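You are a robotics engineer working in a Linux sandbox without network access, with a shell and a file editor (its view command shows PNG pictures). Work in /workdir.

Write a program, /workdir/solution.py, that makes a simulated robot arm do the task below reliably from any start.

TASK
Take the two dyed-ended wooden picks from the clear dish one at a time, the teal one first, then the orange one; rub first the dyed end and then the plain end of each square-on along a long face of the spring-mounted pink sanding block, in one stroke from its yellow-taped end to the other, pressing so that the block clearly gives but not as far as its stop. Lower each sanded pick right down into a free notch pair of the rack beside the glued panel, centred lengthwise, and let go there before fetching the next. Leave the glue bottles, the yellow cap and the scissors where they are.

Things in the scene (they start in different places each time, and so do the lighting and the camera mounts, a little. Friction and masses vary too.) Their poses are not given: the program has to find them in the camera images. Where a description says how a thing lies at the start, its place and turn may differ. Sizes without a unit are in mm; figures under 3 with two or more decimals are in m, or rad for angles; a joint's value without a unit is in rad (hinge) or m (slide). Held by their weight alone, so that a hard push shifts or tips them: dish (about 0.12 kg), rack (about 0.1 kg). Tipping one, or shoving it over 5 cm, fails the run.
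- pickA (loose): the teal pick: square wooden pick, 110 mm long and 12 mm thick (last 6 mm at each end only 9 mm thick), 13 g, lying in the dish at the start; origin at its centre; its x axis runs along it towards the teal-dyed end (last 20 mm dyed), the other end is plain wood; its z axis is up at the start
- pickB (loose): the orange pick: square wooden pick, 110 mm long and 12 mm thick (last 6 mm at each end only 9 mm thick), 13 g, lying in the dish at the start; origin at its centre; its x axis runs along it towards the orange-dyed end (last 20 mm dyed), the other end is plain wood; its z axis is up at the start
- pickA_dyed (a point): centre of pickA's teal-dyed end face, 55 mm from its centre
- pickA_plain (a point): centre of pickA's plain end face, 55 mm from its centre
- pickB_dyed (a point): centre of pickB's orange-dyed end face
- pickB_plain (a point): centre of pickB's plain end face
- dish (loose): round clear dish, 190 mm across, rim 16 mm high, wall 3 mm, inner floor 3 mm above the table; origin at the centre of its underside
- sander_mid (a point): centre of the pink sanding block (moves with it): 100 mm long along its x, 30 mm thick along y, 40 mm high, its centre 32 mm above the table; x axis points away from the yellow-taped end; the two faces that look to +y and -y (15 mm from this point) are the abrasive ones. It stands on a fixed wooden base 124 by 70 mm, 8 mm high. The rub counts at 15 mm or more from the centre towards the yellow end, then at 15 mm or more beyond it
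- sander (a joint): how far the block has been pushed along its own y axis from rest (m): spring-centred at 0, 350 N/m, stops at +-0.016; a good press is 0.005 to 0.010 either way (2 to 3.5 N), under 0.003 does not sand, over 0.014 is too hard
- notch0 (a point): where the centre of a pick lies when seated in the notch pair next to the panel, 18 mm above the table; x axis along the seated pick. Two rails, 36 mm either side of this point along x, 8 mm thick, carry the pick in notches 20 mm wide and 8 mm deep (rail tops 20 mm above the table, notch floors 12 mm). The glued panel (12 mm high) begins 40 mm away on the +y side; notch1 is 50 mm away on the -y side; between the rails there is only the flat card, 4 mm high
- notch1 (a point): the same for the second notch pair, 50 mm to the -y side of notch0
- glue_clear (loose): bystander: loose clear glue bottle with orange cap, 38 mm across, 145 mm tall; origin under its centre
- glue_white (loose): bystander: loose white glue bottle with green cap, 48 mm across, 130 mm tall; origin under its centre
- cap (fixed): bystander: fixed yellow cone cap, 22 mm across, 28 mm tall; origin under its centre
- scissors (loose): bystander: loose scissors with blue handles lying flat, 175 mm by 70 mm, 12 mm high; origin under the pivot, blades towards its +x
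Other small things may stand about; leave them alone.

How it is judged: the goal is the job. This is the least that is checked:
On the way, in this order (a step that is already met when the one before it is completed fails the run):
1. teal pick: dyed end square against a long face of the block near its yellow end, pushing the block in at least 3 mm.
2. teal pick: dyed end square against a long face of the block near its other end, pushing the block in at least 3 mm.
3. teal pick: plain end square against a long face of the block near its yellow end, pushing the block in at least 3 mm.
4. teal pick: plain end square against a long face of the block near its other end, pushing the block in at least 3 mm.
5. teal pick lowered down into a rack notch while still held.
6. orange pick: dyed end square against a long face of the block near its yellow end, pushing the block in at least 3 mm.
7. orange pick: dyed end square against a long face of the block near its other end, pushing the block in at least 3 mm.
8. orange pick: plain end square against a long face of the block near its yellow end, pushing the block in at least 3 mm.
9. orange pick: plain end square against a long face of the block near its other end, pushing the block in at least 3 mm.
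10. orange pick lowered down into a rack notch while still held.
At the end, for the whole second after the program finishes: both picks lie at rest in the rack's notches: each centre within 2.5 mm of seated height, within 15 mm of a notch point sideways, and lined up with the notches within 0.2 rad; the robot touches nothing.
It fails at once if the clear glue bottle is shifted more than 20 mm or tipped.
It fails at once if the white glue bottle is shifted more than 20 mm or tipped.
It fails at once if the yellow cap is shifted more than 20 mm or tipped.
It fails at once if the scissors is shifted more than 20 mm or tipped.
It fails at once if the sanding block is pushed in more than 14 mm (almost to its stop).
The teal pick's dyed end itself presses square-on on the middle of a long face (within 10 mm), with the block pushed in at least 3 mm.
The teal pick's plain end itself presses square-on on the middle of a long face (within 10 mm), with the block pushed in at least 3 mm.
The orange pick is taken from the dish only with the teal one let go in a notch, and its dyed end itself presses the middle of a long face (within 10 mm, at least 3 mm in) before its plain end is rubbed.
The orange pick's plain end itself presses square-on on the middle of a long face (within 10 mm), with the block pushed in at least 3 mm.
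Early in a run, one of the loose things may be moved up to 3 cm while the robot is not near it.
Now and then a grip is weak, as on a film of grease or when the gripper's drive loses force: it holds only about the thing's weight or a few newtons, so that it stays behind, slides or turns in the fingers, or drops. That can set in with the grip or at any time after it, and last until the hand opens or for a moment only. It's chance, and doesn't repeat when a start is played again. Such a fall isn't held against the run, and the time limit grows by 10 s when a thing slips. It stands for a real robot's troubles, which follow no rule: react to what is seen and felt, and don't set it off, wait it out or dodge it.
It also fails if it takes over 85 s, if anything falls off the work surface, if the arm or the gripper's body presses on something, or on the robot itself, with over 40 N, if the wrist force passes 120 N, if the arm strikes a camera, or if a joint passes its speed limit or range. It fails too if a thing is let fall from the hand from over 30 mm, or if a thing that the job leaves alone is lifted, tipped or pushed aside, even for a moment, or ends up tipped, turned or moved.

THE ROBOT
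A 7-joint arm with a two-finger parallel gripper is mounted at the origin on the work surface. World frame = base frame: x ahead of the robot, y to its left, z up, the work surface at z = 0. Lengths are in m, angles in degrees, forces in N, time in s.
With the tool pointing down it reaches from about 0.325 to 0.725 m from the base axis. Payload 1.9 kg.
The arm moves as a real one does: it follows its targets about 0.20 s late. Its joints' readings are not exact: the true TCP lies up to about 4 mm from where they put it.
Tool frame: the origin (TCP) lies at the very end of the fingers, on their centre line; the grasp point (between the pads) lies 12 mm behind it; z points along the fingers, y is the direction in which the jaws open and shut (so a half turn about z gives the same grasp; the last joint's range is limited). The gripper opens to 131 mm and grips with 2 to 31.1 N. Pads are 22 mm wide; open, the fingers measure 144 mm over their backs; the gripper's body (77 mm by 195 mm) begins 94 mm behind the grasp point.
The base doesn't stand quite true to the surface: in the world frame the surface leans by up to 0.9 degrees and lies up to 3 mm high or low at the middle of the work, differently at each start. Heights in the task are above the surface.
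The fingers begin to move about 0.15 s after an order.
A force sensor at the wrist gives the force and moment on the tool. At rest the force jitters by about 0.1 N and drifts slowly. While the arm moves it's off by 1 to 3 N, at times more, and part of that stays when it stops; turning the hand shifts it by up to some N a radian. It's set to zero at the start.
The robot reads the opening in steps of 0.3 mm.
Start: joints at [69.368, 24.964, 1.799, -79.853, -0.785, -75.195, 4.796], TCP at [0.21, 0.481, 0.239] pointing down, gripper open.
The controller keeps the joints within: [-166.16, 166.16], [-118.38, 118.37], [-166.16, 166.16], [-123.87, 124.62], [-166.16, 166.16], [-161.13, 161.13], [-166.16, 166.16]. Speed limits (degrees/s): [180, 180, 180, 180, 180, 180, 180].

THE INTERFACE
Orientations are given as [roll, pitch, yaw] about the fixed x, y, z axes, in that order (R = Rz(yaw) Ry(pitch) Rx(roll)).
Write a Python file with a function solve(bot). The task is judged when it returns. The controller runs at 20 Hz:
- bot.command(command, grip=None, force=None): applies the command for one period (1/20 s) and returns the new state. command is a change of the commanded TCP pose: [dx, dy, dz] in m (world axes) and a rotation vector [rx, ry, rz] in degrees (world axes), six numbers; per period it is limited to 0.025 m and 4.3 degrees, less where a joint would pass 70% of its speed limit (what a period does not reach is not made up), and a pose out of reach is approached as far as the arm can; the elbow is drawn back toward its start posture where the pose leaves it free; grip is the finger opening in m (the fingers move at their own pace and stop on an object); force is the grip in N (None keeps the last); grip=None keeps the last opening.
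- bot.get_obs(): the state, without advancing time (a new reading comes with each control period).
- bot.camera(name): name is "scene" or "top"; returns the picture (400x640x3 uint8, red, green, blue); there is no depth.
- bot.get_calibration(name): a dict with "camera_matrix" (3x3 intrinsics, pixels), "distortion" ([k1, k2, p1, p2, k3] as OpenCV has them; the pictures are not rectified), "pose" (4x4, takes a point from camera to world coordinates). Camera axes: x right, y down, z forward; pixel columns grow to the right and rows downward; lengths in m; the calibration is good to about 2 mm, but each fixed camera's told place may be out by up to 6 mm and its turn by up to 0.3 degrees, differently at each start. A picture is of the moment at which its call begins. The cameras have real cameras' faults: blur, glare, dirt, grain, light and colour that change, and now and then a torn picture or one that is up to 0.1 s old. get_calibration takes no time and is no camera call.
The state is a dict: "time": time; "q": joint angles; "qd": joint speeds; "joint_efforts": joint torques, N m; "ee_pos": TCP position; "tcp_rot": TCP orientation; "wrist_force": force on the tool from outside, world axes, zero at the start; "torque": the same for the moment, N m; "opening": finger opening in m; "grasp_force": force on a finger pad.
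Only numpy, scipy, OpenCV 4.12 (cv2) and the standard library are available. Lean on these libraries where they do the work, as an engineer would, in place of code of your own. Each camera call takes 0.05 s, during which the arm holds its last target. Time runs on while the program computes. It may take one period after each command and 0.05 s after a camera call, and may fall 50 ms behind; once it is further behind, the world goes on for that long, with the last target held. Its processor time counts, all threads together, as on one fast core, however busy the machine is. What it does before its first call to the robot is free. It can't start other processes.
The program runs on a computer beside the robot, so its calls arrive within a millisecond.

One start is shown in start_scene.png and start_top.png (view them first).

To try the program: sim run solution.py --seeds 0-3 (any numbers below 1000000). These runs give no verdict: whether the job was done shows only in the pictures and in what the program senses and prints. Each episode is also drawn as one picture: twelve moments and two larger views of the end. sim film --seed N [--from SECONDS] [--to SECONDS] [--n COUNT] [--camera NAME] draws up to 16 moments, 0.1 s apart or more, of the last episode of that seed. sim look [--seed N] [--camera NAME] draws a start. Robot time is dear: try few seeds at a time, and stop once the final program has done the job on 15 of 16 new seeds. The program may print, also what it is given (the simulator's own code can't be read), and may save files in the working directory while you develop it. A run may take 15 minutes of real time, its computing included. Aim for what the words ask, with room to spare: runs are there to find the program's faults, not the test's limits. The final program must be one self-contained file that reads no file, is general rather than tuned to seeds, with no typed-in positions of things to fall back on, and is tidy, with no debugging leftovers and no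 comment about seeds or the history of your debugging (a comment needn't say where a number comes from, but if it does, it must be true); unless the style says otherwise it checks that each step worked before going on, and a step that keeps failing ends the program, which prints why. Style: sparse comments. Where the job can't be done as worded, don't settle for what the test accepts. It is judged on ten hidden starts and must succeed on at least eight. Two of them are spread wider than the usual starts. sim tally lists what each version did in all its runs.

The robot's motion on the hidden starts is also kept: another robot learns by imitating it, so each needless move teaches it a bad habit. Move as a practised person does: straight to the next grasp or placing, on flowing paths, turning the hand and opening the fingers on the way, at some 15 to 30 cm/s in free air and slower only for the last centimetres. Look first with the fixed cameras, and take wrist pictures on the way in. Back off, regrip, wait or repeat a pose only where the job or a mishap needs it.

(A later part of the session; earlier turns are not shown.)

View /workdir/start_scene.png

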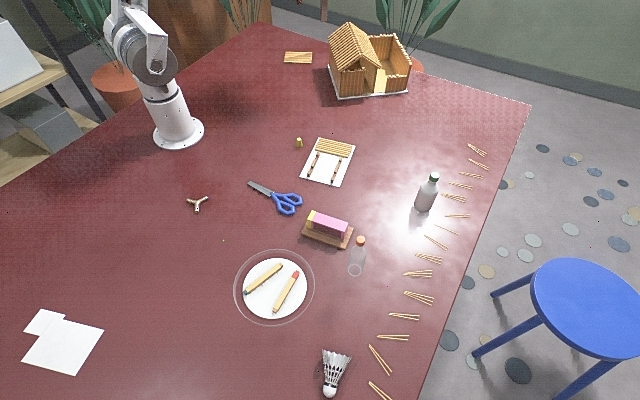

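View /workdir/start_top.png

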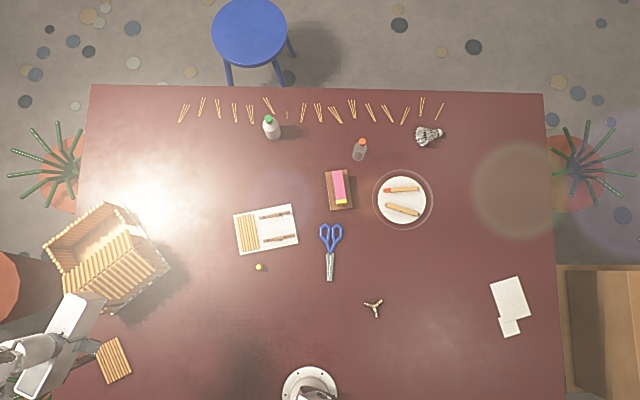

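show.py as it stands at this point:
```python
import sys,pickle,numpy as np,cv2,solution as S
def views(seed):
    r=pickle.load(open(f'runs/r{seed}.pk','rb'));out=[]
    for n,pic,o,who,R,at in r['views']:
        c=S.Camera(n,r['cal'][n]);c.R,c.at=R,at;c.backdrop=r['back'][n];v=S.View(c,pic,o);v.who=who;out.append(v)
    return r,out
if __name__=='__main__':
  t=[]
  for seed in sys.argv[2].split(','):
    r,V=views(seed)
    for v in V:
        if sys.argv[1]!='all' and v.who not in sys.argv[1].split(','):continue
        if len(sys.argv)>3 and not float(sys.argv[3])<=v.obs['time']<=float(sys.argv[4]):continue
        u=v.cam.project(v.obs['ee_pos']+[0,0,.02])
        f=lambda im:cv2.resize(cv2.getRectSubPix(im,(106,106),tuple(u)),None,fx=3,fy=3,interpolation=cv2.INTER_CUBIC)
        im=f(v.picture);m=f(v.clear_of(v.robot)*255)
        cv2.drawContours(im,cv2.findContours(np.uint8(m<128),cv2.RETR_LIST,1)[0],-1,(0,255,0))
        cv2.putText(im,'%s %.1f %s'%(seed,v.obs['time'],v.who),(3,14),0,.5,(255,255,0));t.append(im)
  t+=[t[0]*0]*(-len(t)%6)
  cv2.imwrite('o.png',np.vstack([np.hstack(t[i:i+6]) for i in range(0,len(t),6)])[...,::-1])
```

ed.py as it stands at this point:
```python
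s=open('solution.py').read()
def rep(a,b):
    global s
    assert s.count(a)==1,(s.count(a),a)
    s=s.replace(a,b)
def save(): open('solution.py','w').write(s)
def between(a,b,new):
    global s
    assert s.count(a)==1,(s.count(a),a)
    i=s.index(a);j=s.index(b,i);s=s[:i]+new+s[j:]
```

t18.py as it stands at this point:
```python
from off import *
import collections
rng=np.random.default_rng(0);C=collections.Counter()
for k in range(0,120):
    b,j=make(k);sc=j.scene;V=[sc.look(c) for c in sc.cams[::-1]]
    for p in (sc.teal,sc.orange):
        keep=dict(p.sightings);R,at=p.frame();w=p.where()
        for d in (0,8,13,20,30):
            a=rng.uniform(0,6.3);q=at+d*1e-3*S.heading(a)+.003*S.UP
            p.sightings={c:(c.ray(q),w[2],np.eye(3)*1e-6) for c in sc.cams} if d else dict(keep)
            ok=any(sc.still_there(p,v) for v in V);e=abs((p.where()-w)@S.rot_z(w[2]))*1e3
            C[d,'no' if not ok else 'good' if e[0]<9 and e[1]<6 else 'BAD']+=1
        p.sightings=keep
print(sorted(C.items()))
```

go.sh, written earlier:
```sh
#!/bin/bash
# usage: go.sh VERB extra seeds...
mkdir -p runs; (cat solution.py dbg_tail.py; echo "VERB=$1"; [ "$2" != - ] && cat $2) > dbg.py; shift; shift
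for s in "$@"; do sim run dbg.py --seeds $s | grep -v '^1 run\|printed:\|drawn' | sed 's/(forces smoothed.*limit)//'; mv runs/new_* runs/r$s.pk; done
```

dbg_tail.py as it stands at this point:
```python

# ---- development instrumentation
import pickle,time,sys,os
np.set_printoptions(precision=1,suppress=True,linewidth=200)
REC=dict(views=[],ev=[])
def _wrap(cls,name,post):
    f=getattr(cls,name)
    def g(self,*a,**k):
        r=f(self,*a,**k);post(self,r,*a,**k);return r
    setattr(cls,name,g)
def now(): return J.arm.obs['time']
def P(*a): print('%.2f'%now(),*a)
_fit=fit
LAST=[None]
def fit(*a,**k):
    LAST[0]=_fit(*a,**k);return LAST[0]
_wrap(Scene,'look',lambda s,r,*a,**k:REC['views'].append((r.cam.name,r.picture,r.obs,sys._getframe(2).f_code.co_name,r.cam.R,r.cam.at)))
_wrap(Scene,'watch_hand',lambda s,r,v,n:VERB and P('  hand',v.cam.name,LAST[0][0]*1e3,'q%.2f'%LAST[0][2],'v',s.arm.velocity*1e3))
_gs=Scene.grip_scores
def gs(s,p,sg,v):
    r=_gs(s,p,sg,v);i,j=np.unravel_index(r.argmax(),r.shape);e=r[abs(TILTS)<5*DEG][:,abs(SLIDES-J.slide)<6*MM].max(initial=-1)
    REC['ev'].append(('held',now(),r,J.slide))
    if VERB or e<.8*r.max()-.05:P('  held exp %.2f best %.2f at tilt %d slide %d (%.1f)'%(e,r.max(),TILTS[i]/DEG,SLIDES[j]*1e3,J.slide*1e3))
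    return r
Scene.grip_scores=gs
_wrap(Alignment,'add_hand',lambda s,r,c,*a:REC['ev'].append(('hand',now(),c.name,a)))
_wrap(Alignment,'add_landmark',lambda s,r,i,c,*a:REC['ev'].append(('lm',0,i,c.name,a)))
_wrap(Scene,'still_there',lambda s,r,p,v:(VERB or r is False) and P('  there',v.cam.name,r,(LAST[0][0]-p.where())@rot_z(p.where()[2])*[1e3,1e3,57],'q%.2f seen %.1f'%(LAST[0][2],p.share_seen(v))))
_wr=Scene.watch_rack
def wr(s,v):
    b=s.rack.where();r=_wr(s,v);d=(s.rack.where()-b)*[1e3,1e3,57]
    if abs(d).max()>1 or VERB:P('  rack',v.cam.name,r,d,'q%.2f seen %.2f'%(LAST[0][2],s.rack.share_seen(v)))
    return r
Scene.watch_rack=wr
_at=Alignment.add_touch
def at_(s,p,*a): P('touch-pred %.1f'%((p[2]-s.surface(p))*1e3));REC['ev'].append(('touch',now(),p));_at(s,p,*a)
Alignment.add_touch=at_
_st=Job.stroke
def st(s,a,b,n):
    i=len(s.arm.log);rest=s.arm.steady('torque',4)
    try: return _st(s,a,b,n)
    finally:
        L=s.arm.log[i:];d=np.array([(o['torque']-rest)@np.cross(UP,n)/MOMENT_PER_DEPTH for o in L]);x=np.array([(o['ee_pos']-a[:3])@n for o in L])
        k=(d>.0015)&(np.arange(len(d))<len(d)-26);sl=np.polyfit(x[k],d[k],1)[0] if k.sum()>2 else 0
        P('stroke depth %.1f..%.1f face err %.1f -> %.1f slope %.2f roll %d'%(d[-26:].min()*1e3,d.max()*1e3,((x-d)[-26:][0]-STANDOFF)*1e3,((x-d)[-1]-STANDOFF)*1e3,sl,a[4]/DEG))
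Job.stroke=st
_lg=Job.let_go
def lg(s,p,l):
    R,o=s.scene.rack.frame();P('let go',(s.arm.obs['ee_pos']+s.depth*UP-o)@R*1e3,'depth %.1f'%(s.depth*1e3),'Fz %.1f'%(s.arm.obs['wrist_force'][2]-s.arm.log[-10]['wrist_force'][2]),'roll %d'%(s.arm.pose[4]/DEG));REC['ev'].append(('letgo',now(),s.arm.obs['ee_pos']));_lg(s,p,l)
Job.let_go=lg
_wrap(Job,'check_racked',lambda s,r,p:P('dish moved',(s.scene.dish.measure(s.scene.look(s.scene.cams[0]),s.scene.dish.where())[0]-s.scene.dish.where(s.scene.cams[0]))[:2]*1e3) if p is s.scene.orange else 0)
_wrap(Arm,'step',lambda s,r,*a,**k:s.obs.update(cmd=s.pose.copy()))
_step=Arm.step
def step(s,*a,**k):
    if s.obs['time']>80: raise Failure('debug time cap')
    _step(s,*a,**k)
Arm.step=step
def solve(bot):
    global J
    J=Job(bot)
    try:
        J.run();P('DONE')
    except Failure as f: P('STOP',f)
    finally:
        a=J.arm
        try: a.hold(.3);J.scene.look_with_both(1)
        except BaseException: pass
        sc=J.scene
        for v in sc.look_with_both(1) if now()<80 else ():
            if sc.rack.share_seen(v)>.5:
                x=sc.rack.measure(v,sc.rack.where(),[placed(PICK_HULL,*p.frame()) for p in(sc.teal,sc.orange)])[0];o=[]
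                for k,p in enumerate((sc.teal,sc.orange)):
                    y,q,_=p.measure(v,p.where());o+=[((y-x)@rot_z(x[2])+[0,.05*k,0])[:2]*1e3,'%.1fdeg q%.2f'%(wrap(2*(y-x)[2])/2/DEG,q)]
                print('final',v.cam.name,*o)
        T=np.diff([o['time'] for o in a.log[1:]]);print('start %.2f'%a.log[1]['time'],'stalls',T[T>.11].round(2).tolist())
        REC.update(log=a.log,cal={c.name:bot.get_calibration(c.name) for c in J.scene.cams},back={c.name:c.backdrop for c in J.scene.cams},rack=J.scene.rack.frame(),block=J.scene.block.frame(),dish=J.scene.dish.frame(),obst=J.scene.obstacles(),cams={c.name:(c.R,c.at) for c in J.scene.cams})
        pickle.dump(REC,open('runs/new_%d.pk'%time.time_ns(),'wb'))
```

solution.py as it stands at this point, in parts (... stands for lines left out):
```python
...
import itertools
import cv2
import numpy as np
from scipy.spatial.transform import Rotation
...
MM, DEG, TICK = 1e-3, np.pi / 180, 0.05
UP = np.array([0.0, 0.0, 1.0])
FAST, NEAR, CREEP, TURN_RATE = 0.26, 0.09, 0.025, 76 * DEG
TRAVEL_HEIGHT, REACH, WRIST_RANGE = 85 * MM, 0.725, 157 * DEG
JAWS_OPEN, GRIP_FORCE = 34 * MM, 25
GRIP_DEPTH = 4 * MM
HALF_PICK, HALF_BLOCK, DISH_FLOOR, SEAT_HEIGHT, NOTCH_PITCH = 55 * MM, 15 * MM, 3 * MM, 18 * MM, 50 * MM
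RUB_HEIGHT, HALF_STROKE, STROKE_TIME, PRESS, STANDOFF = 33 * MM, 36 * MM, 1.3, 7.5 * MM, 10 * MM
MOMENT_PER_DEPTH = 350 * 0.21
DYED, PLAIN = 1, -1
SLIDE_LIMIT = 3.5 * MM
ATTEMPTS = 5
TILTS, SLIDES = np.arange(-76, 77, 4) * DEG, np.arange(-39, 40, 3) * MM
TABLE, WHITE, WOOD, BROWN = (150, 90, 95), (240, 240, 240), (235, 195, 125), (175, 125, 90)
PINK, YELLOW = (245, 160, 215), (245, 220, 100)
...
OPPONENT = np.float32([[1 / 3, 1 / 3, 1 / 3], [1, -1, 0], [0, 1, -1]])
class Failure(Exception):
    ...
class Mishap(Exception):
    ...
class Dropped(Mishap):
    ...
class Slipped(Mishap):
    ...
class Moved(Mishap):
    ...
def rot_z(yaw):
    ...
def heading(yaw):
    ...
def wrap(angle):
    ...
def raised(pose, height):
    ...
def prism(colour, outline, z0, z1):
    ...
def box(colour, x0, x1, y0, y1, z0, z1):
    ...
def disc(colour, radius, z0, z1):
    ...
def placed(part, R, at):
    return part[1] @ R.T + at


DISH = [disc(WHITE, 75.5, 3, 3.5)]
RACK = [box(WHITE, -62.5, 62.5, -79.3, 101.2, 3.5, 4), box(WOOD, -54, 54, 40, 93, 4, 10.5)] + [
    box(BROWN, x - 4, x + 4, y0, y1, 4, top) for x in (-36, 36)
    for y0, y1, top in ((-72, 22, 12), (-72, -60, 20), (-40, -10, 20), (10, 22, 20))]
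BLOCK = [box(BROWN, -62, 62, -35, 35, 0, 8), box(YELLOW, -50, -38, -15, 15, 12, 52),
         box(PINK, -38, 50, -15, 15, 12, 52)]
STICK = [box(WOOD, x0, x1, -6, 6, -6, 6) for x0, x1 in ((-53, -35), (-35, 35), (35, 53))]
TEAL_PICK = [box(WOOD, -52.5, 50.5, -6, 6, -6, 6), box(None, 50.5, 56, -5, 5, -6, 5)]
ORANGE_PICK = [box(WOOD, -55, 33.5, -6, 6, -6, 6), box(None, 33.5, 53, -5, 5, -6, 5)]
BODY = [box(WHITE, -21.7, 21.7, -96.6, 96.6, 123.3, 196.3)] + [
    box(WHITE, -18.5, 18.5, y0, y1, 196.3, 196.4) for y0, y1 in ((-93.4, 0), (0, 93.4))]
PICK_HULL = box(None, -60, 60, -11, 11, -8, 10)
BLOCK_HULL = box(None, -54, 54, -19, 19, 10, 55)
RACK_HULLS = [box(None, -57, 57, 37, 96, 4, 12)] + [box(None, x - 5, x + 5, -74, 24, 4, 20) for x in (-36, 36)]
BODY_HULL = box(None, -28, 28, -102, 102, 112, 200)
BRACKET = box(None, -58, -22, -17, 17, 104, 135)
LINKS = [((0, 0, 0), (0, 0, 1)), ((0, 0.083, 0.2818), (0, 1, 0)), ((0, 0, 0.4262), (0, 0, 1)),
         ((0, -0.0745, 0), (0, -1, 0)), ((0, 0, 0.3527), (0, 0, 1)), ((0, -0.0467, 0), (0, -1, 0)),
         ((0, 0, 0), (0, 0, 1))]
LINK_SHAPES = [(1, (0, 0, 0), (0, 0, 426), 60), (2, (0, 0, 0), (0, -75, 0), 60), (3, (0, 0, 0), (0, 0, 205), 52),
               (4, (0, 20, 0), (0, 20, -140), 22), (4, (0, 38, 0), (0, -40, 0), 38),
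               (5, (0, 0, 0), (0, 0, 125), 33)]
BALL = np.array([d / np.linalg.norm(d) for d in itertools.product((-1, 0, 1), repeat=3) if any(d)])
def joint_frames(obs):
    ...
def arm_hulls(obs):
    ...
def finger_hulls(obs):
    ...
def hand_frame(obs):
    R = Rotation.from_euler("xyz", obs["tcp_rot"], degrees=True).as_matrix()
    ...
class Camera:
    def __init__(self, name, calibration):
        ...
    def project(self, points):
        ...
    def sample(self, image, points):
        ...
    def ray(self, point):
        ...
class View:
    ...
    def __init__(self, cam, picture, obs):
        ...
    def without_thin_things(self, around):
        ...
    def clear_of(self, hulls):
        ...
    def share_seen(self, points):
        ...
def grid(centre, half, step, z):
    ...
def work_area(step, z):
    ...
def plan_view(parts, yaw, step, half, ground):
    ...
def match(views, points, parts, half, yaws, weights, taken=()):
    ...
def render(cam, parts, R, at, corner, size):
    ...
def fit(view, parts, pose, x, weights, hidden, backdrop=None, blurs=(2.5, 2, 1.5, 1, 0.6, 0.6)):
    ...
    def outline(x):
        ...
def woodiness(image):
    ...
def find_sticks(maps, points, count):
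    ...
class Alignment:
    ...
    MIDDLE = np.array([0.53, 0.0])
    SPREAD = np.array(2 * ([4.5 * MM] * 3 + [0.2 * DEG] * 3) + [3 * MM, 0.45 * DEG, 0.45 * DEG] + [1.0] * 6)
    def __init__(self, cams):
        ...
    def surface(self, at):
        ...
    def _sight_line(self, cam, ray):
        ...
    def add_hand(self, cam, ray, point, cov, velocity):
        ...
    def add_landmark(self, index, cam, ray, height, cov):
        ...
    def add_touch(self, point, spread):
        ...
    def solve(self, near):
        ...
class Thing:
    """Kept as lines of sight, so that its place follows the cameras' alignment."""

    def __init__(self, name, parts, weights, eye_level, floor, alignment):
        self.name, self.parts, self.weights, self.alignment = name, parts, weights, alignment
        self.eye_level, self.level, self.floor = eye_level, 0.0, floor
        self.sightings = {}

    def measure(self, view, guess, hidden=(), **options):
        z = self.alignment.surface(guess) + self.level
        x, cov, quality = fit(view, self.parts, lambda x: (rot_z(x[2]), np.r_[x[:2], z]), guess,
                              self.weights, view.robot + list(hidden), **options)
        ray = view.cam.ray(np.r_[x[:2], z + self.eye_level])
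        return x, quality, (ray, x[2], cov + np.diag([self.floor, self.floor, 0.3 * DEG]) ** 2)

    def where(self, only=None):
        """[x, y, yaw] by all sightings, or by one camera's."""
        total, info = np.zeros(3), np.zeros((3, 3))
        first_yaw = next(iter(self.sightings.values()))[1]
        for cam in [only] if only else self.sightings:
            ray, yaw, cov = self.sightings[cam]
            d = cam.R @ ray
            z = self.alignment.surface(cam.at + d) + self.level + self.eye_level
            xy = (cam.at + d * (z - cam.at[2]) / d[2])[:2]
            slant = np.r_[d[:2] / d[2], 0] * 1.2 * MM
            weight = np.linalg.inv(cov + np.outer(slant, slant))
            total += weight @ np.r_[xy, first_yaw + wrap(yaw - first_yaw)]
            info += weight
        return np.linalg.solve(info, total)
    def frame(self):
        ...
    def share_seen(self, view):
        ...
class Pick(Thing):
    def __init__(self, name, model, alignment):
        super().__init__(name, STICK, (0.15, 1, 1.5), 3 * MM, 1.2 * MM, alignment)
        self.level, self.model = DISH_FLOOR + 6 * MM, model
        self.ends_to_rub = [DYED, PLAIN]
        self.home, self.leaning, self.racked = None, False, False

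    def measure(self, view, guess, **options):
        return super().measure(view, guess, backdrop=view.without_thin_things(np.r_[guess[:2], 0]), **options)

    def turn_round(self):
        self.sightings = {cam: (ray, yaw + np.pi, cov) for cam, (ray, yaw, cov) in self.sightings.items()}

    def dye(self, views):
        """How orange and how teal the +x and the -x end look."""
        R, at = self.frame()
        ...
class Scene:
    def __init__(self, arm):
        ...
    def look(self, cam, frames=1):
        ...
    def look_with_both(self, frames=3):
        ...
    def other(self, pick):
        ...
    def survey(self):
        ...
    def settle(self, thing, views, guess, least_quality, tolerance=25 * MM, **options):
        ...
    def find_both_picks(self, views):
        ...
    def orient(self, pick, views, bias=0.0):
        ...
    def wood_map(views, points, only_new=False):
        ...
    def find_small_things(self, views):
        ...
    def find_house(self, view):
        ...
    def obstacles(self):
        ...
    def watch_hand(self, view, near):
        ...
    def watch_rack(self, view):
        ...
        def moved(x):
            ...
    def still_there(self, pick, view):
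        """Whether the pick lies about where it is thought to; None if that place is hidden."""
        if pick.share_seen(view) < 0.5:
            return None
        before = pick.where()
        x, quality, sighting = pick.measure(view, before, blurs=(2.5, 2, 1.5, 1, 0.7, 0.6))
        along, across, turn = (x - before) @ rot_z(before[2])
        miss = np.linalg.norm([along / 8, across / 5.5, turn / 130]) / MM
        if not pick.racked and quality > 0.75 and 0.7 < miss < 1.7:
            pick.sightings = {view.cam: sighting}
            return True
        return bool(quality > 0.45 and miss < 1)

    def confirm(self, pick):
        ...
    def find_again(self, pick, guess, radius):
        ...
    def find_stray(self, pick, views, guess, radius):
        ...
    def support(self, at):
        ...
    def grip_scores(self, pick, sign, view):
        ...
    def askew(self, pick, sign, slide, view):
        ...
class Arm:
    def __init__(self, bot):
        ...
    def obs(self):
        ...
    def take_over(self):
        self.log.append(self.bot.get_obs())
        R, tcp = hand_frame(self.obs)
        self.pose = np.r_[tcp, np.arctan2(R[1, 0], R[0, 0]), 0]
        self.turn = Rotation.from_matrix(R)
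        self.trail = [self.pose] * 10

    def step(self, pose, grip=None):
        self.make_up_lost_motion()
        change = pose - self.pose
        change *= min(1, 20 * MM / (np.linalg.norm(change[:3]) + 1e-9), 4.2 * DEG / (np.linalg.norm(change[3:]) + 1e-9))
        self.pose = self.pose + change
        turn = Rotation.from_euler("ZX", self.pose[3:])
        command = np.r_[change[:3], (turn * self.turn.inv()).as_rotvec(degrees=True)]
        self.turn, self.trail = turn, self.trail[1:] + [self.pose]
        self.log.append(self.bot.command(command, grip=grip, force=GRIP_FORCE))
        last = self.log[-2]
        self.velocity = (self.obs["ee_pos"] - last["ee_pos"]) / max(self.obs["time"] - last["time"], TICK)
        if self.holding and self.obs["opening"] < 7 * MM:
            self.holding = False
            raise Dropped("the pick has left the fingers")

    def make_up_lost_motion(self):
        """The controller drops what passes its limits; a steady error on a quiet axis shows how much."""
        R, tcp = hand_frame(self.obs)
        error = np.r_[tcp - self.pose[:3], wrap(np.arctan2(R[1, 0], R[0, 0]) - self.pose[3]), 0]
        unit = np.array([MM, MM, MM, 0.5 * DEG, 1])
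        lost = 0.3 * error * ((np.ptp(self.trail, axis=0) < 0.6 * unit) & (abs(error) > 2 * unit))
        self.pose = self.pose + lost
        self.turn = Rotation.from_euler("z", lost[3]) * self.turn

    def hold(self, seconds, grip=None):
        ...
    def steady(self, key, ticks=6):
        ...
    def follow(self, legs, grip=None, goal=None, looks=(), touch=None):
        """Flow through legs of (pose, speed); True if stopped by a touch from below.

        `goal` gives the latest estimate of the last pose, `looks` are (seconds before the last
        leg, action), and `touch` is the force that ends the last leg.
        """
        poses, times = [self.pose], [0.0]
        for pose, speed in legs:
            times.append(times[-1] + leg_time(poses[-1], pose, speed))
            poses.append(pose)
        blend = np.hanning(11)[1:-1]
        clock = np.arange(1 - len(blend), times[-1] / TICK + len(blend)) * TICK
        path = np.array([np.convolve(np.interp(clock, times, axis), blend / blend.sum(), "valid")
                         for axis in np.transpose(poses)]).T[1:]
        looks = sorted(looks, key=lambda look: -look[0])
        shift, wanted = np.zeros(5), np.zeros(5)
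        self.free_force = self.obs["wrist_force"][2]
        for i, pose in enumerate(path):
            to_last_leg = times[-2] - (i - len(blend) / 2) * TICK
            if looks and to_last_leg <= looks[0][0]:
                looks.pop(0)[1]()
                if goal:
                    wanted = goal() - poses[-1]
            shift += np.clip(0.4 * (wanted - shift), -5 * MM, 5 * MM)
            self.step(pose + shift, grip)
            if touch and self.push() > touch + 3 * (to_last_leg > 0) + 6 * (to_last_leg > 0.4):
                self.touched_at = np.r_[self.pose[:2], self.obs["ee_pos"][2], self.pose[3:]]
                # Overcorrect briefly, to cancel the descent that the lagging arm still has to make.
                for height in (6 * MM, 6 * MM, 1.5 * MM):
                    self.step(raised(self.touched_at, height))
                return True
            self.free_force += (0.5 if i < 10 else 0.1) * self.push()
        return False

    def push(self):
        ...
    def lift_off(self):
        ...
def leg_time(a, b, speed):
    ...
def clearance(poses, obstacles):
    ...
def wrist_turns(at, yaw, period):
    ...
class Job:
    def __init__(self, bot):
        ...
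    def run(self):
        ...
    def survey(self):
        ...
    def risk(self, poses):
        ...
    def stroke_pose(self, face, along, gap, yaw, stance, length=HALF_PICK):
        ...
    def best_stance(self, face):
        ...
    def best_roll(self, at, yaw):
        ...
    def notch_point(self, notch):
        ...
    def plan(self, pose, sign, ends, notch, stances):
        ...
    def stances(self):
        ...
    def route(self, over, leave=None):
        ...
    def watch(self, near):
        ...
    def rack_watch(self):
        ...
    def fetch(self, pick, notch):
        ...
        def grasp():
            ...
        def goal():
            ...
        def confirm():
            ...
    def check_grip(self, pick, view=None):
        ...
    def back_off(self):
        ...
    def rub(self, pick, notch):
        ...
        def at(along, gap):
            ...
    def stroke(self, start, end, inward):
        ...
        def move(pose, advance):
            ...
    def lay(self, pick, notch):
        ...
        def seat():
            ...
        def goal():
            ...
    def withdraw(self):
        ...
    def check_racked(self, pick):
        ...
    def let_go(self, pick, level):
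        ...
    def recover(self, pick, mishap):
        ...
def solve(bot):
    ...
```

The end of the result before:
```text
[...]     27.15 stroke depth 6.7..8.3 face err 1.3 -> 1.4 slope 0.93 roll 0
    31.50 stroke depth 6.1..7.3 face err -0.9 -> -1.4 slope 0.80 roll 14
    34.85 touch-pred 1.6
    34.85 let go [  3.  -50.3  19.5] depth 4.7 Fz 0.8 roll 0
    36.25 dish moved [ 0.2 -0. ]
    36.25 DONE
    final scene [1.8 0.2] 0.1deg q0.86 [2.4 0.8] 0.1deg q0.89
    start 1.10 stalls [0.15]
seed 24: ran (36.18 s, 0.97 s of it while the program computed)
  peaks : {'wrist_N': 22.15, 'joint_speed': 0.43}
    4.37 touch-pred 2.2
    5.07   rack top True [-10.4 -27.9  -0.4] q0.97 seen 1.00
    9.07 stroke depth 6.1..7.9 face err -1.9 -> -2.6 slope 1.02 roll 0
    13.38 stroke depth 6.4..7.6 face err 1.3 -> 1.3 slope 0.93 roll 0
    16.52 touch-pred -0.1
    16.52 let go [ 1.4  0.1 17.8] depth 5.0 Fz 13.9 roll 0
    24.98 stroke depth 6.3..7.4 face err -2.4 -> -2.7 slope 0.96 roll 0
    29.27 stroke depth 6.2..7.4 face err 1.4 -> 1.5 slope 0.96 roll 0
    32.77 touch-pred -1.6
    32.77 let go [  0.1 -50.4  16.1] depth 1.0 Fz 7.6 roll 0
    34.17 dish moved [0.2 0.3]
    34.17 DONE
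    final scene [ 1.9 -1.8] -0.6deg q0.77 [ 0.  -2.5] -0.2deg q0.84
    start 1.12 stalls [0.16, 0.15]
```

```bash
cd /workdir; cat > fin.py <<'E'
from show import *
t=[]
for seed in sys.argv[1:]:
    r,V=views(seed);R,o0=r['rack'];v=[v for v in V if v.cam.name=='scene'][-1]
    P=S.grid((0,0),(.08,.1),.0007,.018)@R.T+o0
    im=cv2.remap(v.picture,v.cam.project(P).astype(np.float32),None,cv2.INTER_CUBIC)
    for y in (0,-.05):
        for x in(0,len(im[0])-14):cv2.line(im,(x,int((y+.1)/.0007)),(x+14,int((y+.1)/.0007)),(0,255,0))
    cv2.putText(im,seed,(3,284),0,.6,(0,255,255),2);t.append(im)
t+=[t[0]*0]*(-len(t)%8)
cv2.imwrite('o.png',np.vstack([np.hstack(t[i:i+8]) for i in range(0,len(t),8)])[...,::-1])
E
python3 fin.py 9 16 6 17 18 24
cat > lg.py <<'E'
import sys,pickle,numpy as np
np.set_printoptions(precision=1,suppress=True,linewidth=200)
r=pickle.load(open(f'runs/r{sys.argv[1]}.pk','rb'))
for o in r['log']:
    if float(sys.argv[2])<o['time']<float(sys.argv[3]):print('%.2f'%o['time'],o['ee_pos']*1e3,o.get('cmd',np.zeros(3))[:3]*1e3,o['wrist_force'],o['torque']*100,'%.1f %.1f'%(o['opening']*1e3,o['grasp_force']))
E
python3 lg.py 24 19.2 20.7; python3 lg.py 24 3.9 4.9;python3 lg.py 24 16.1 17.1
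```

View /workdir/o.png

```text
19.23 [457.7 186.3  74.7] [458.1 195.9  46.6] [1.8 1.5 0.3] [ 2.6 -1.6 -0.7] 34.0 0.0
19.27 [457.5 190.2  67.9] [458.1 195.9  40.8] [ 1.   0.4 -0.6] [ 2.5  0.7 -1.1] 34.0 0.0
19.32 [457.7 192.8  61. ] [458.1 195.9  35.9] [-0.1  0.9 -0.4] [ 2.  -0.7 -0.8] 34.0 0.0
19.38 [458.  193.9  54.6] [458.1 195.9  31.3] [ 0.2  0.8 -0.6] [ 0.6 -0.5 -0.5] 34.0 0.0
19.43 [457.9 194.3  48.6] [458.1 195.9  26.8] [0.3 0.7 0.3] [-0.6 -0.2 -0.4] 34.0 0.0
19.48 [458.  194.5  43.2] [458.1 195.9  22.5] [ 0.1  0.9 -0.1] [-1.   1.1 -2. ] 34.0 0.0
19.52 [458.1 194.8  38.2] [458.1 195.9  18.5] [-0.1  1.3 -0.1] [-0.2 -0.3 -0.7] 34.0 0.0
19.57 [458.3 195.   33.6] [458.1 195.9  15. ] [ 1.   0.6 -0.4] [-1.7 -1.  -1. ] 34.0 0.0
19.62 [458.3 195.2  29.2] [458.1 195.9  12. ] [0.7 0.6 0.1] [-0.9 -0.8 -1.1] 34.0 0.0
19.68 [458.2 195.3  25.1] [458.1 195.9   9.8] [1.  0.7 0.1] [-0.  -0.4 -0.9] 34.0 0.0
19.73 [458.1 195.4  21.3] [458.1 195.9   8.3] [ 0.3  0.3 -0.2] [-1.1 -0.4 -0.9] 34.0 0.0
19.77 [458.  195.5  18.2] [458.1 195.9   7.3] [-0.1  0.1 -0.3] [ 0.1  0.7 -1.8] 34.0 0.0
19.82 [457.9 195.5  15.6] [458.1 195.9   6.9] [-0.3  0.7 -0.4] [-1.  -1.  -1.2] 34.0 0.0
19.88 [458.  195.6  13.6] [458.1 195.9   6.7] [0.2 0.3 0.4] [-0.8  0.9 -1.1] 34.0 0.0
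19.93 [458.  195.7  12.3] [458.1 195.9   6.7] [-0.1  0.2  0.5] [-0.7 -0.6 -1.9] 34.0 0.0
19.98 [458.  195.7  11.4] [458.1 195.9   6.7] [0.4 0.4 0.2] [-0.4 -0.1 -0.6] 34.0 0.0
20.07 [457.8 195.6  10.4] [458.1 195.9   6.7] [ 0.5  0.4 -0.1] [-2.4 -0.3 -0.7] 34.0 0.0
20.18 [457.6 195.5   9.9] [458.1 195.9   6.7] [ 0.3 -0.   0.1] [-1.5  1.4 -1.5] 20.7 0.0
20.23 [457.5 195.5   9.8] [458.1 195.9   6.7] [ 0.  -0.1  0.7] [-3.5  1.3 -0.8] 11.7 25.0
20.27 [457.7 195.6   9.8] [458.1 195.9   6.7] [0.1 0.1 0.3] [-0.1  2.1 -0.8] 11.7 25.0
20.32 [457.8 195.6   9.9] [458.1 195.9   6.9] [0.2 0.1 0.5] [-0.8  2.5  0. ] 11.7 25.0
20.38 [457.8 195.6   9.9] [458.1 195.9   8.1] [ 0.2 -0.2  0.3] [-0.9  1.6 -0.3] 11.7 25.0
20.43 [457.9 195.7   9.9] [458.1 195.9  10.9] [ 0.1  0.1 -0.2] [-1.4 -0.4 -0.9] 11.7 25.0
20.48 [457.9 195.8  10.1] [458.1 195.9  16.1] [ 0.2  0.3 -0.2] [ 0.  -0.9 -1.1] 11.7 25.0
20.52 [457.4 195.6  10.9] [458.1 195.9  23.9] [ 0.6  0.3 -0.5] [-0.8 -0.9 -0.9] 11.7 25.0
20.57 [456.7 195.3  13.1] [458.1 195.9  34.1] [-0.2  0.3 -0.9] [-1.2  0.6 -2. ] 11.7 25.0
20.62 [456.7 195.2  17.7] [458.2 195.9  45.7] [-0.8  0.1 -1.5] [-1.2 -0.  -1.3] 11.7 25.0
20.68 [457.1 195.3  24.5] [458.7 195.9  57.4] [ 0.4  0.1 -0.4] [-1.3 -1.6 -1.4] 11.7 25.0
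3.92 [436.8 134.2  16.9] [435.  133.    8.7] [ 0.2  0.5 -0. ] [-1.3 -1.8 -1.1] 34.0 0.0
3.97 [436.6 133.8  14.1] [435.  132.9   7.2] [ 0.   0.8 -0.2] [-0.2  0.3 -0.8] 34.0 0.0
4.02 [436.4 133.4  11.5] [435.  132.9   5.9] [-0.   0.3 -0.4] [-1.8  0.2 -0.3] 34.0 0.0
4.07 [436.3 133.2   9.4] [435.  132.9   4.7] [ 0.5  0.2 -0.4] [-2.   0.1 -0.2] 34.0 0.0
4.12 [436.3 133.1   7.6] [435.  132.9   3.4] [0.1 0.2 0.1] [-0.4  0.8  0.4] 34.0 0.0
4.17 [436.4 133.    6.1] [435.  132.9   2.2] [-0.4  0.2  0.1] [-1.3  0.3 -0.5] 34.0 0.0
4.22 [436.4 132.9   4.6] [435.  132.9   0.9] [-0.2  0.2  2.6] [ 6.8 -1.3  0.1] 34.0 1.7
4.27 [436.5 132.9   4.5] [435.  132.9  10.6] [-2.4  0.8  9.9] [28.5 41.6  3.6] 34.0 4.8
4.32 [436.5 132.9   4.4] [435.  132.9  10.6] [-3.6  0.8 13.6] [35.8 65.7  6.5] 34.0 6.7
4.37 [436.5 132.9   4.7] [435.  132.9   6.1] [-0.7  0.5  2.6] [ 7.4 16.   1.4] 34.0 1.1
4.42 [436.5 132.9   5.1] [435.  132.9   8.6] [-0.2  0.2  0. ] [-0.5  1.2 -0.1] 34.0 0.0
4.47 [436.6 132.8   5.5] [435.  132.9   7.1] [0.2 0.2 0.1] [-1.  -1.2 -0.9] 34.0 0.0
4.57 [436.2 132.6   5.6] [435.  132.9   7.1] [-0.2  0.  -0.1] [-1.4 -0.  -0.2] 34.0 0.0
4.67 [435.8 132.6   5.5] [435.  132.9   7.1] [ 0.   0.2 -0. ] [-1.3  0.2 -0.4] 20.7 0.0
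4.72 [435.9 132.6   5.5] [435.  132.9   7.1] [ 0.   0.1 -0.2] [-3.9  0.9 -0.9] 11.7 25.2
4.77 [436.  132.6   5.6] [435.  132.9   7.1] [-0.   0.3 -0.1] [-1.8  0.2  0.3] 11.7 25.0
4.82 [436.  132.7   5.6] [435.  132.9   7.4] [ 0.1  0.  -0.1] [-0.7  1.   0.1] 11.7 25.0
4.87 [436.  132.7   5.6] [435.  132.9   8.5] [0.  0.2 0.1] [-0.5 -0.3 -0.4] 11.7 25.0
16.12 [ 432.6 -209.1   17.6] [ 431.6 -208.9   18.6] [-0.  -0.2  0.2] [-1.5 -0.7 -1.6] 11.7 25.0
16.18 [ 432.4 -209.    15.7] [ 431.6 -208.9   17.3] [ 0.2 -0.  -0.2] [ 0.8  1.  -0.8] 11.7 25.0
16.23 [ 432.4 -209.    14.1] [ 431.6 -208.9   16.1] [-0.1  0.1  0.2] [-0.9 -0.4 -0.4] 11.7 25.0
16.27 [ 432.3 -209.    12.6] [ 431.6 -208.9   14.8] [ 0.2  0.2 -0.3] [-1.4 -0.4 -0.9] 11.7 25.0
16.32 [ 432.2 -208.9   11.1] [ 431.6 -208.9   13.6] [ 0.4  0.6 -0.6] [-2.  -0.3 -0.4] 11.7 25.0
16.38 [ 432.5 -209.2   10.5] [ 431.6 -208.9   12.3] [-0.   1.   6.1] [10.8 13.4 -0.9] 11.7 25.0
16.43 [ 432.6 -209.3   10.4] [ 431.6 -208.9   16.5] [-2.2  2.5 14.5] [52.9 40.1  0.1] 11.7 25.0
16.48 [ 432.6 -209.3   10.4] [ 431.6 -208.9   16.5] [-2.5  3.  16.7] [59.9 52.5 -1.3] 11.7 25.0
16.52 [ 432.6 -209.3   10.4] [ 431.6 -208.9   12. ] [-2.7  2.8 14.2] [54.1 47.6 -0.1] 11.7 25.0
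16.57 [ 432.6 -209.3   10.4] [ 431.6 -208.9   12. ] [-2.4  2.5 14.4] [55.2 46.2  0.3] 11.7 25.0
16.62 [ 432.6 -209.3   10.4] [ 431.6 -208.9   12. ] [-3.4  3.7 19.9] [76.5 67.6  0.8] 11.7 25.0
16.68 [ 432.6 -209.3   10.3] [ 431.6 -208.9   12. ] [-4.2  4.8 24.1] [95.9 86.4  1.1] 11.7 25.1
16.73 [ 434.  -209.7    7.6] [ 431.6 -208.9   12. ] [0.5 0.3 1. ] [-1.4 -6.7 -2. ] 16.4 0.0
16.77 [ 431.3 -208.3    4.6] [ 431.6 -208.9   12. ] [-0.7  0.7 -0.8] [ 2.9  6.8 -2. ] 25.0 0.0
16.82 [ 431.9 -208.8    4.8] [ 431.6 -208.9   12. ] [ 0.6 -0.2  0.1] [-2.9 -2.9 -1.3] 30.9 0.0
16.88 [ 432.2 -209.     5. ] [ 431.6 -208.9   12. ] [ 0.9 -0.1  0.3] [-1.3 -0.9 -1.1] 33.1 0.0
16.93 [ 431.4 -208.8    4.6] [ 431.6 -208.9   12.2] [-0.3 -0.1  0. ] [ 0.7  1.8 -1.8] 33.7 0.0
16.98 [ 431.1 -208.8    4.5] [ 431.6 -208.9   13.4] [-0.   0.1 -0. ] [ 0.4  1.2 -1.3] 34.0 0.0
17.02 [ 431.2 -208.9    4.7] [ 431.6 -208.9   16.2] [ 0.3  0.3 -0.2] [-0.9  0.9 -0.5] 34.0 0.0
17.07 [ 431.4 -208.9    5. ] [ 431.6 -208.9   21.4] [ 0.2  0.3 -0.1] [-1.8 -1.4 -0.9] 34.0 0.0
```

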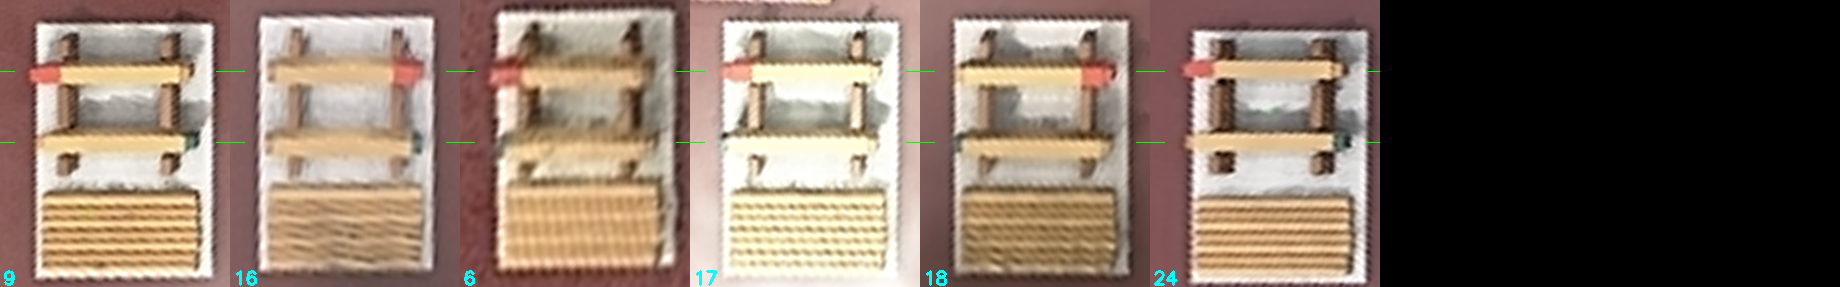

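```bash
cd /workdir; python3 - <<'E'
from ed import *
import ed
between("    def step(self, pose","        last = self.log[-2]",'''    def step(self, pose, grip=None):
        change = (pose - self.pose) / max(1, self.load(pose - self.pose))
        self.pose = self.pose + change
        turn = Rotation.from_euler("ZX", self.pose[3:])
        command = np.r_[change[:3], (turn * self.turn.inv()).as_rotvec(degrees=True)]
        self.turn = turn
        self.log.append(self.bot.command(command, grip=grip, force=GRIP_FORCE))
''')
between("    def make_up_lost_motion","    def hold",'''    def load(self, change):
        """A step's size as a share of what the controller carries out in full."""
        axes = [(R @ link[1], at) for (at, R), link in zip(joint_frames(self.obs), LINKS)]
        jacobian = np.transpose([np.r_[np.cross(axis, self.obs["ee_pos"] - at), axis] for axis, at in axes])
        twist = np.r_[change[:3], change[3] * UP + change[4] * heading(self.pose[3])]
        joints = np.linalg.lstsq(jacobian, twist, rcond=None)[0]
        return max(np.linalg.norm(twist[:3]) / (20 * MM), np.linalg.norm(twist[3:]) / (4.2 * DEG),
                   abs(joints).max() / (5.3 * DEG))

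''')
rep("        self.trail = [self.pose] * 10\n","")
rep('''            self.free_force += (0.5 if i < 10 else 0.1) * self.push()
''','''            self.free_force += (0.5 if i < 10 else 0.1) * self.push()
        while self.load(pose + shift - self.pose) > 0.01:
            self.step(pose + shift)
''')
rep("123.3, 196.3)","124.5, 197.5)");rep("196.3, 196.4","197.5, 197.6")
between("    def measure(self, view, guess, **options):","    def turn_round",'''    def measure(self, view, guess, hidden=(), **options):
        backdrop = None if self.racked else view.without_thin_things(np.r_[guess[:2], 0])
        return super().measure(view, guess, hidden, backdrop=backdrop, **options)

    def fills(self, view, x):
        """Whether wood shows at both ends of a pick at [x, y, yaw]."""
        low, high = self.model[0][1][:2, 0]
        points = grid(((low + high) / 2, 0), ((high - low) / 2 - 5 * MM, 2 * MM), 2 * MM, 0)
        points = points @ rot_z(x[2]).T + [x[0], x[1], self.frame()[1][2] + self.eye_level]
        yellow, left, right = (view.cam.sample(view.image[..., 2], points + side * heading(x[2] + np.pi / 2)).mean(0)
                               for side in (0, 18 * MM, -18 * MM))
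        yellow = yellow - np.median(np.minimum(left, right))
        seen = view.cam.sample(view.clear_of(view.robot), points).min(0) > 0
        return all(not seen[end].all() or yellow[end].mean() > 0.3 * np.median(yellow) for end in (np.s_[:3], np.s_[-3:]))

''')
rep('''        x, quality, sighting = pick.measure(view, before, blurs=(2.5, 2, 1.5, 1, 0.7, 0.6))
''','''        hidden = [placed(RACK_HULLS[0], *self.rack.frame()), placed(PICK_HULL, *self.other(pick).frame())]
        x, quality, sighting = pick.measure(view, before, hidden * pick.racked, blurs=(2.5, 2, 1.5, 1, 0.7, 0.6))
        if quality < 0.45 or not pick.fills(view, x):
            return False
''')
rep("return bool(quality > 0.45 and miss < 1)","return bool(miss < 1)")
save()
s=open('dbg_tail.py').read()
s=s.replace("y,q,_=p.measure(v,p.where())","y,q,_=p.measure(v,p.where(),[placed(RACK_HULLS[0],*sc.rack.frame()),placed(PICK_HULL,*sc.other(p).frame())])")
s=s.replace("'depth %.1f'%(s.depth*1e3),","'depth %.1f'%(s.depth*1e3),'servo',(s.arm.obs['ee_pos']-s.arm.pose[:3])*1e3,")
open('dbg_tail.py','w').write(s)
E
export OMP_NUM_THREADS=1; python3 t18.py; ./go.sh 0 - 24 31 39 41 45 51
```

```text
[((0, 'BAD'), 1), ((0, 'good'), 239), ((8, 'BAD'), 8), ((8, 'good'), 231), ((8, 'no'), 1), ((13, 'BAD'), 18), ((13, 'good'), 110), ((13, 'no'), 112), ((20, 'BAD'), 8), ((20, 'no'), 232), ((30, 'BAD'), 6), ((30, 'no'), 234)]
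seed 24: ran (37.06 s, 0.91 s of it while the program computed)
  peaks : {'wrist_N': 11.8, 'joint_speed': 0.43}
    4.65 touch-pred 1.5
    5.35   rack top True [-10.3 -27.8  -0.3] q0.97 seen 1.00
    9.40 stroke depth 6.2..7.9 face err -1.6 -> -2.5 slope 1.03 roll 0
    13.70 stroke depth 6.7..7.9 face err 1.0 -> 0.9 slope 0.96 roll 0
    17.25 touch-pred 1.2
    17.25 let go [ 0.9  0.6 20.2] depth 1.0 servo [ 0.4  0.4 -0.5] Fz -1.1 roll 0
    25.75 stroke depth 6.0..7.2 face err -1.8 -> -2.0 slope 1.07 roll 0
    30.00 stroke depth 6.3..7.7 face err 0.8 -> 1.0 slope 0.95 roll 0
    33.70 let go [  2.1 -49.6  17.9] depth 1.0 servo [ 1.2 -0.2  5.9] Fz 0.5 roll 0
    35.10 dish moved [0.2 0.3]
    35.10 DONE
    final scene [ 0.2 -0.7] -0.7deg q0.82 [ 0.1 -0.8] -0.4deg q0.85
    start 1.10 stalls [0.15, 0.15]
seed 31: ran (39.03 s, 1.08 s of it while the program computed)
  peaks : {'wrist_N': 10.49, 'joint_speed': 0.38}
    5.42 touch-pred 2.8
    6.77   rack top True [-16.2   8.9  -0.1] q0.96 seen 1.00
    7.07   rack scene True [ 2.  -3.6  0.4] q0.93 seen 1.00
    10.83 stroke depth 6.3..7.5 face err -1.9 -> -2.5 slope 0.90 roll 0
    14.98 stroke depth 6.4..7.8 face err 1.6 -> 1.8 slope 1.02 roll 0
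    19.23 touch-pred 0.3
    19.23 let go [ 1.7  2.5 18.4] depth 1.6 servo [ 1.7  2.  -1.3] Fz -0.3 roll 0
    26.73 stroke depth 6.4..7.7 face err 0.9 -> 1.3 slope 0.97 roll 0
    30.78 stroke depth 6.5..7.6 face err -1.3 -> -1.6 slope 0.98 roll 0
    35.68 touch-pred -0.3
    35.68 let go [  2.5 -47.3  17.7] depth 1.5 servo [ 1.8  2.2 -1.2] Fz -0.3 roll 0
    37.08 dish moved [-0.3 -0.1]
    37.08 DONE
    final scene [1.6 2.4] 0.4deg q0.84 [0.6 2.2] 0.9deg q0.85
    start 1.22 stalls [0.15, 0.17, 0.15]
seed 39: ran (43.35 s, 0.95 s of it while the program computed)
  peaks : {'wrist_N': 12.55, 'joint_speed': 0.48}
    6.21 touch-pred -1.0
    7.61   rack top True [  0.8 -30.3  -0.3] q0.95 seen 1.00
    11.51 stroke depth 6.8..7.9 face err -2.1 -> -1.4 slope 0.99 roll 0
    17.26 stroke depth 6.7..7.8 face err -1.2 -> -0.5 slope 0.97 roll 0
    20.61 touch-pred 2.0
    20.61 let go [ 0.1 -0.  20.1] depth 3.9 servo [ 1.2 -0.4 -1.4] Fz 1.6 roll 0
    30.76 stroke depth 6.4..8.0 face err -2.4 -> -2.0 slope 0.92 roll 0
    36.51 stroke depth 6.5..7.9 face err -0.6 -> -0.3 slope 0.94 roll 0
    39.91 touch-pred -0.5
    39.91 let go [  2.8 -49.6  17.6] depth 3.6 servo [ 1.7 -0.2 -1.2] Fz 0.7 roll 0
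    41.31 dish moved [-0.1 -0.1]
    41.31 DONE
    final top [0.3 0.4] 0.0deg q0.93 [-2.   0.5] -0.7deg q0.89
    final scene [1.7 3.7] -0.8deg q0.77 [-2.3  2.3] -0.4deg q0.75
    start 1.11 stalls [0.15]
seed 41: ran (42.44 s, 0.84 s of it while the program computed)
  peaks : {'wrist_N': 9.53, 'joint_speed': 0.48}
    5.08 touch-pred 2.2
    7.03   rack top True [13.2 -4.6  0. ] q0.95 seen 1.00
    7.28   rack scene True [ 1.   0.1 -0. ] q0.97 seen 1.00
    11.07 stroke depth 6.2..7.1 face err -2.4 -> -2.3 slope 1.00 roll 0
    16.98 stroke depth 6.3..7.3 face err 0.2 -> 0.6 slope 1.04 roll 0
    21.27 touch-pred -0.9
    21.27 let go [ 1.6  1.7 17.6] depth 1.6 servo [ 1.7  1.9 -1. ] Fz -0.7 roll 0
    29.12 stroke depth 6.1..7.3 face err -0.1 -> -0.3 slope 0.97 roll 0
    34.98 stroke depth 6.2..7.0 face err -1.3 -> -1.2 slope 0.99 roll 0
    39.02 touch-pred -0.2
    39.02 let go [  1.7 -48.3  18.7] depth 1.7 servo [ 2.1  2.  -1. ] Fz -0.4 roll 0
    40.42   there scene False [ 3.9  5.  -0.6] q0.82 seen 1.0
    40.42 dish moved [-0.1 -0.1]
    40.42 DONE
    final scene [3.8 5.3] 0.4deg q0.82 [3.3 5.5] -0.7deg q0.81
    start 1.07 stalls [0.15, 0.2]
seed 45: ran (44.23 s, 0.97 s of it while the program computed)
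  peaks : {'wrist_N': 9.1, 'joint_speed': 0.5}
    5.44 touch-pred 1.4
    6.54   rack top True [-17.8 -17.1  -0. ] q0.96 seen 1.00
    6.79   rack scene True [-0.4 -1.2  0.1] q0.92 seen 1.00
    10.49 stroke depth 5.8..6.7 face err -9.2 -> -8.3 slope 0.95 roll 0
    16.59 stroke depth 6.0..6.6 face err -4.4 -> -3.4 slope 0.90 roll 0
    21.29 touch-pred 2.2
    21.29 let go [ 2.7 -1.9 20.3] depth 3.9 servo [ 1.9 -1.7 -1.4] Fz 1.0 roll 0
    29.89 stroke depth 5.9..6.7 face err -6.7 -> -5.8 slope 0.99 roll 0
    35.89 stroke depth 5.9..6.6 face err -6.4 -> -5.5 slope 0.91 roll 0
    40.74 touch-pred 2.4
    40.74 let go [  2.5 -52.1  20.6] depth 3.9 servo [ 2.1 -1.9 -1.4] Fz 1.6 roll 0
    42.19 dish moved [-0.2  0.2]
    42.19 DONE
    final scene [ 0.2 -0.9] 0.5deg q0.83 [-0.9 -0.6] 0.3deg q0.85
    start 1.14 stalls [0.15]
seed 51: ran (39.71 s, 1.01 s of it while the program computed)
  peaks : {'wrist_N': 12.44, 'joint_speed': 0.45}
    4.79 touch-pred -2.5
    6.19   rack top True [ 24.2 -18.2  -0.3] q0.87 seen 1.00
    10.09 stroke depth 6.7..8.5 face err -1.2 -> -1.3 slope 0.96 roll 0
    15.84 stroke depth 6.8..8.8 face err -0.7 -> -0.7 slope 0.86 roll 7
    18.09   held exp -0.06 best 0.00 at tilt -76 slide -39 (0.5)
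    19.04 touch-pred 1.0
    19.04 let go [ 0.9 -1.  19. ] depth 3.9 servo [ 1.6 -0.6 -1.5] Fz 2.2 roll 0
    26.99 stroke depth 6.2..9.2 face err 0.1 -> -0.6 slope 0.82 roll 7
    32.74 stroke depth 6.7..8.5 face err -0.0 -> -0.7 slope 0.90 roll -7
    36.29 touch-pred 0.1
    36.29 let go [  1.8 -51.2  18.3] depth 3.6 servo [ 1.7 -0.8 -1.4] Fz 1.5 roll 0
    37.74 dish moved [-0.7 -0.1]
    37.74 DONE
    final scene [ 0.9 -3.2] 1.4deg q0.79 [ 1.3 -2.7] 1.5deg q0.86
    start 1.19 stalls [0.15, 0.15]
```

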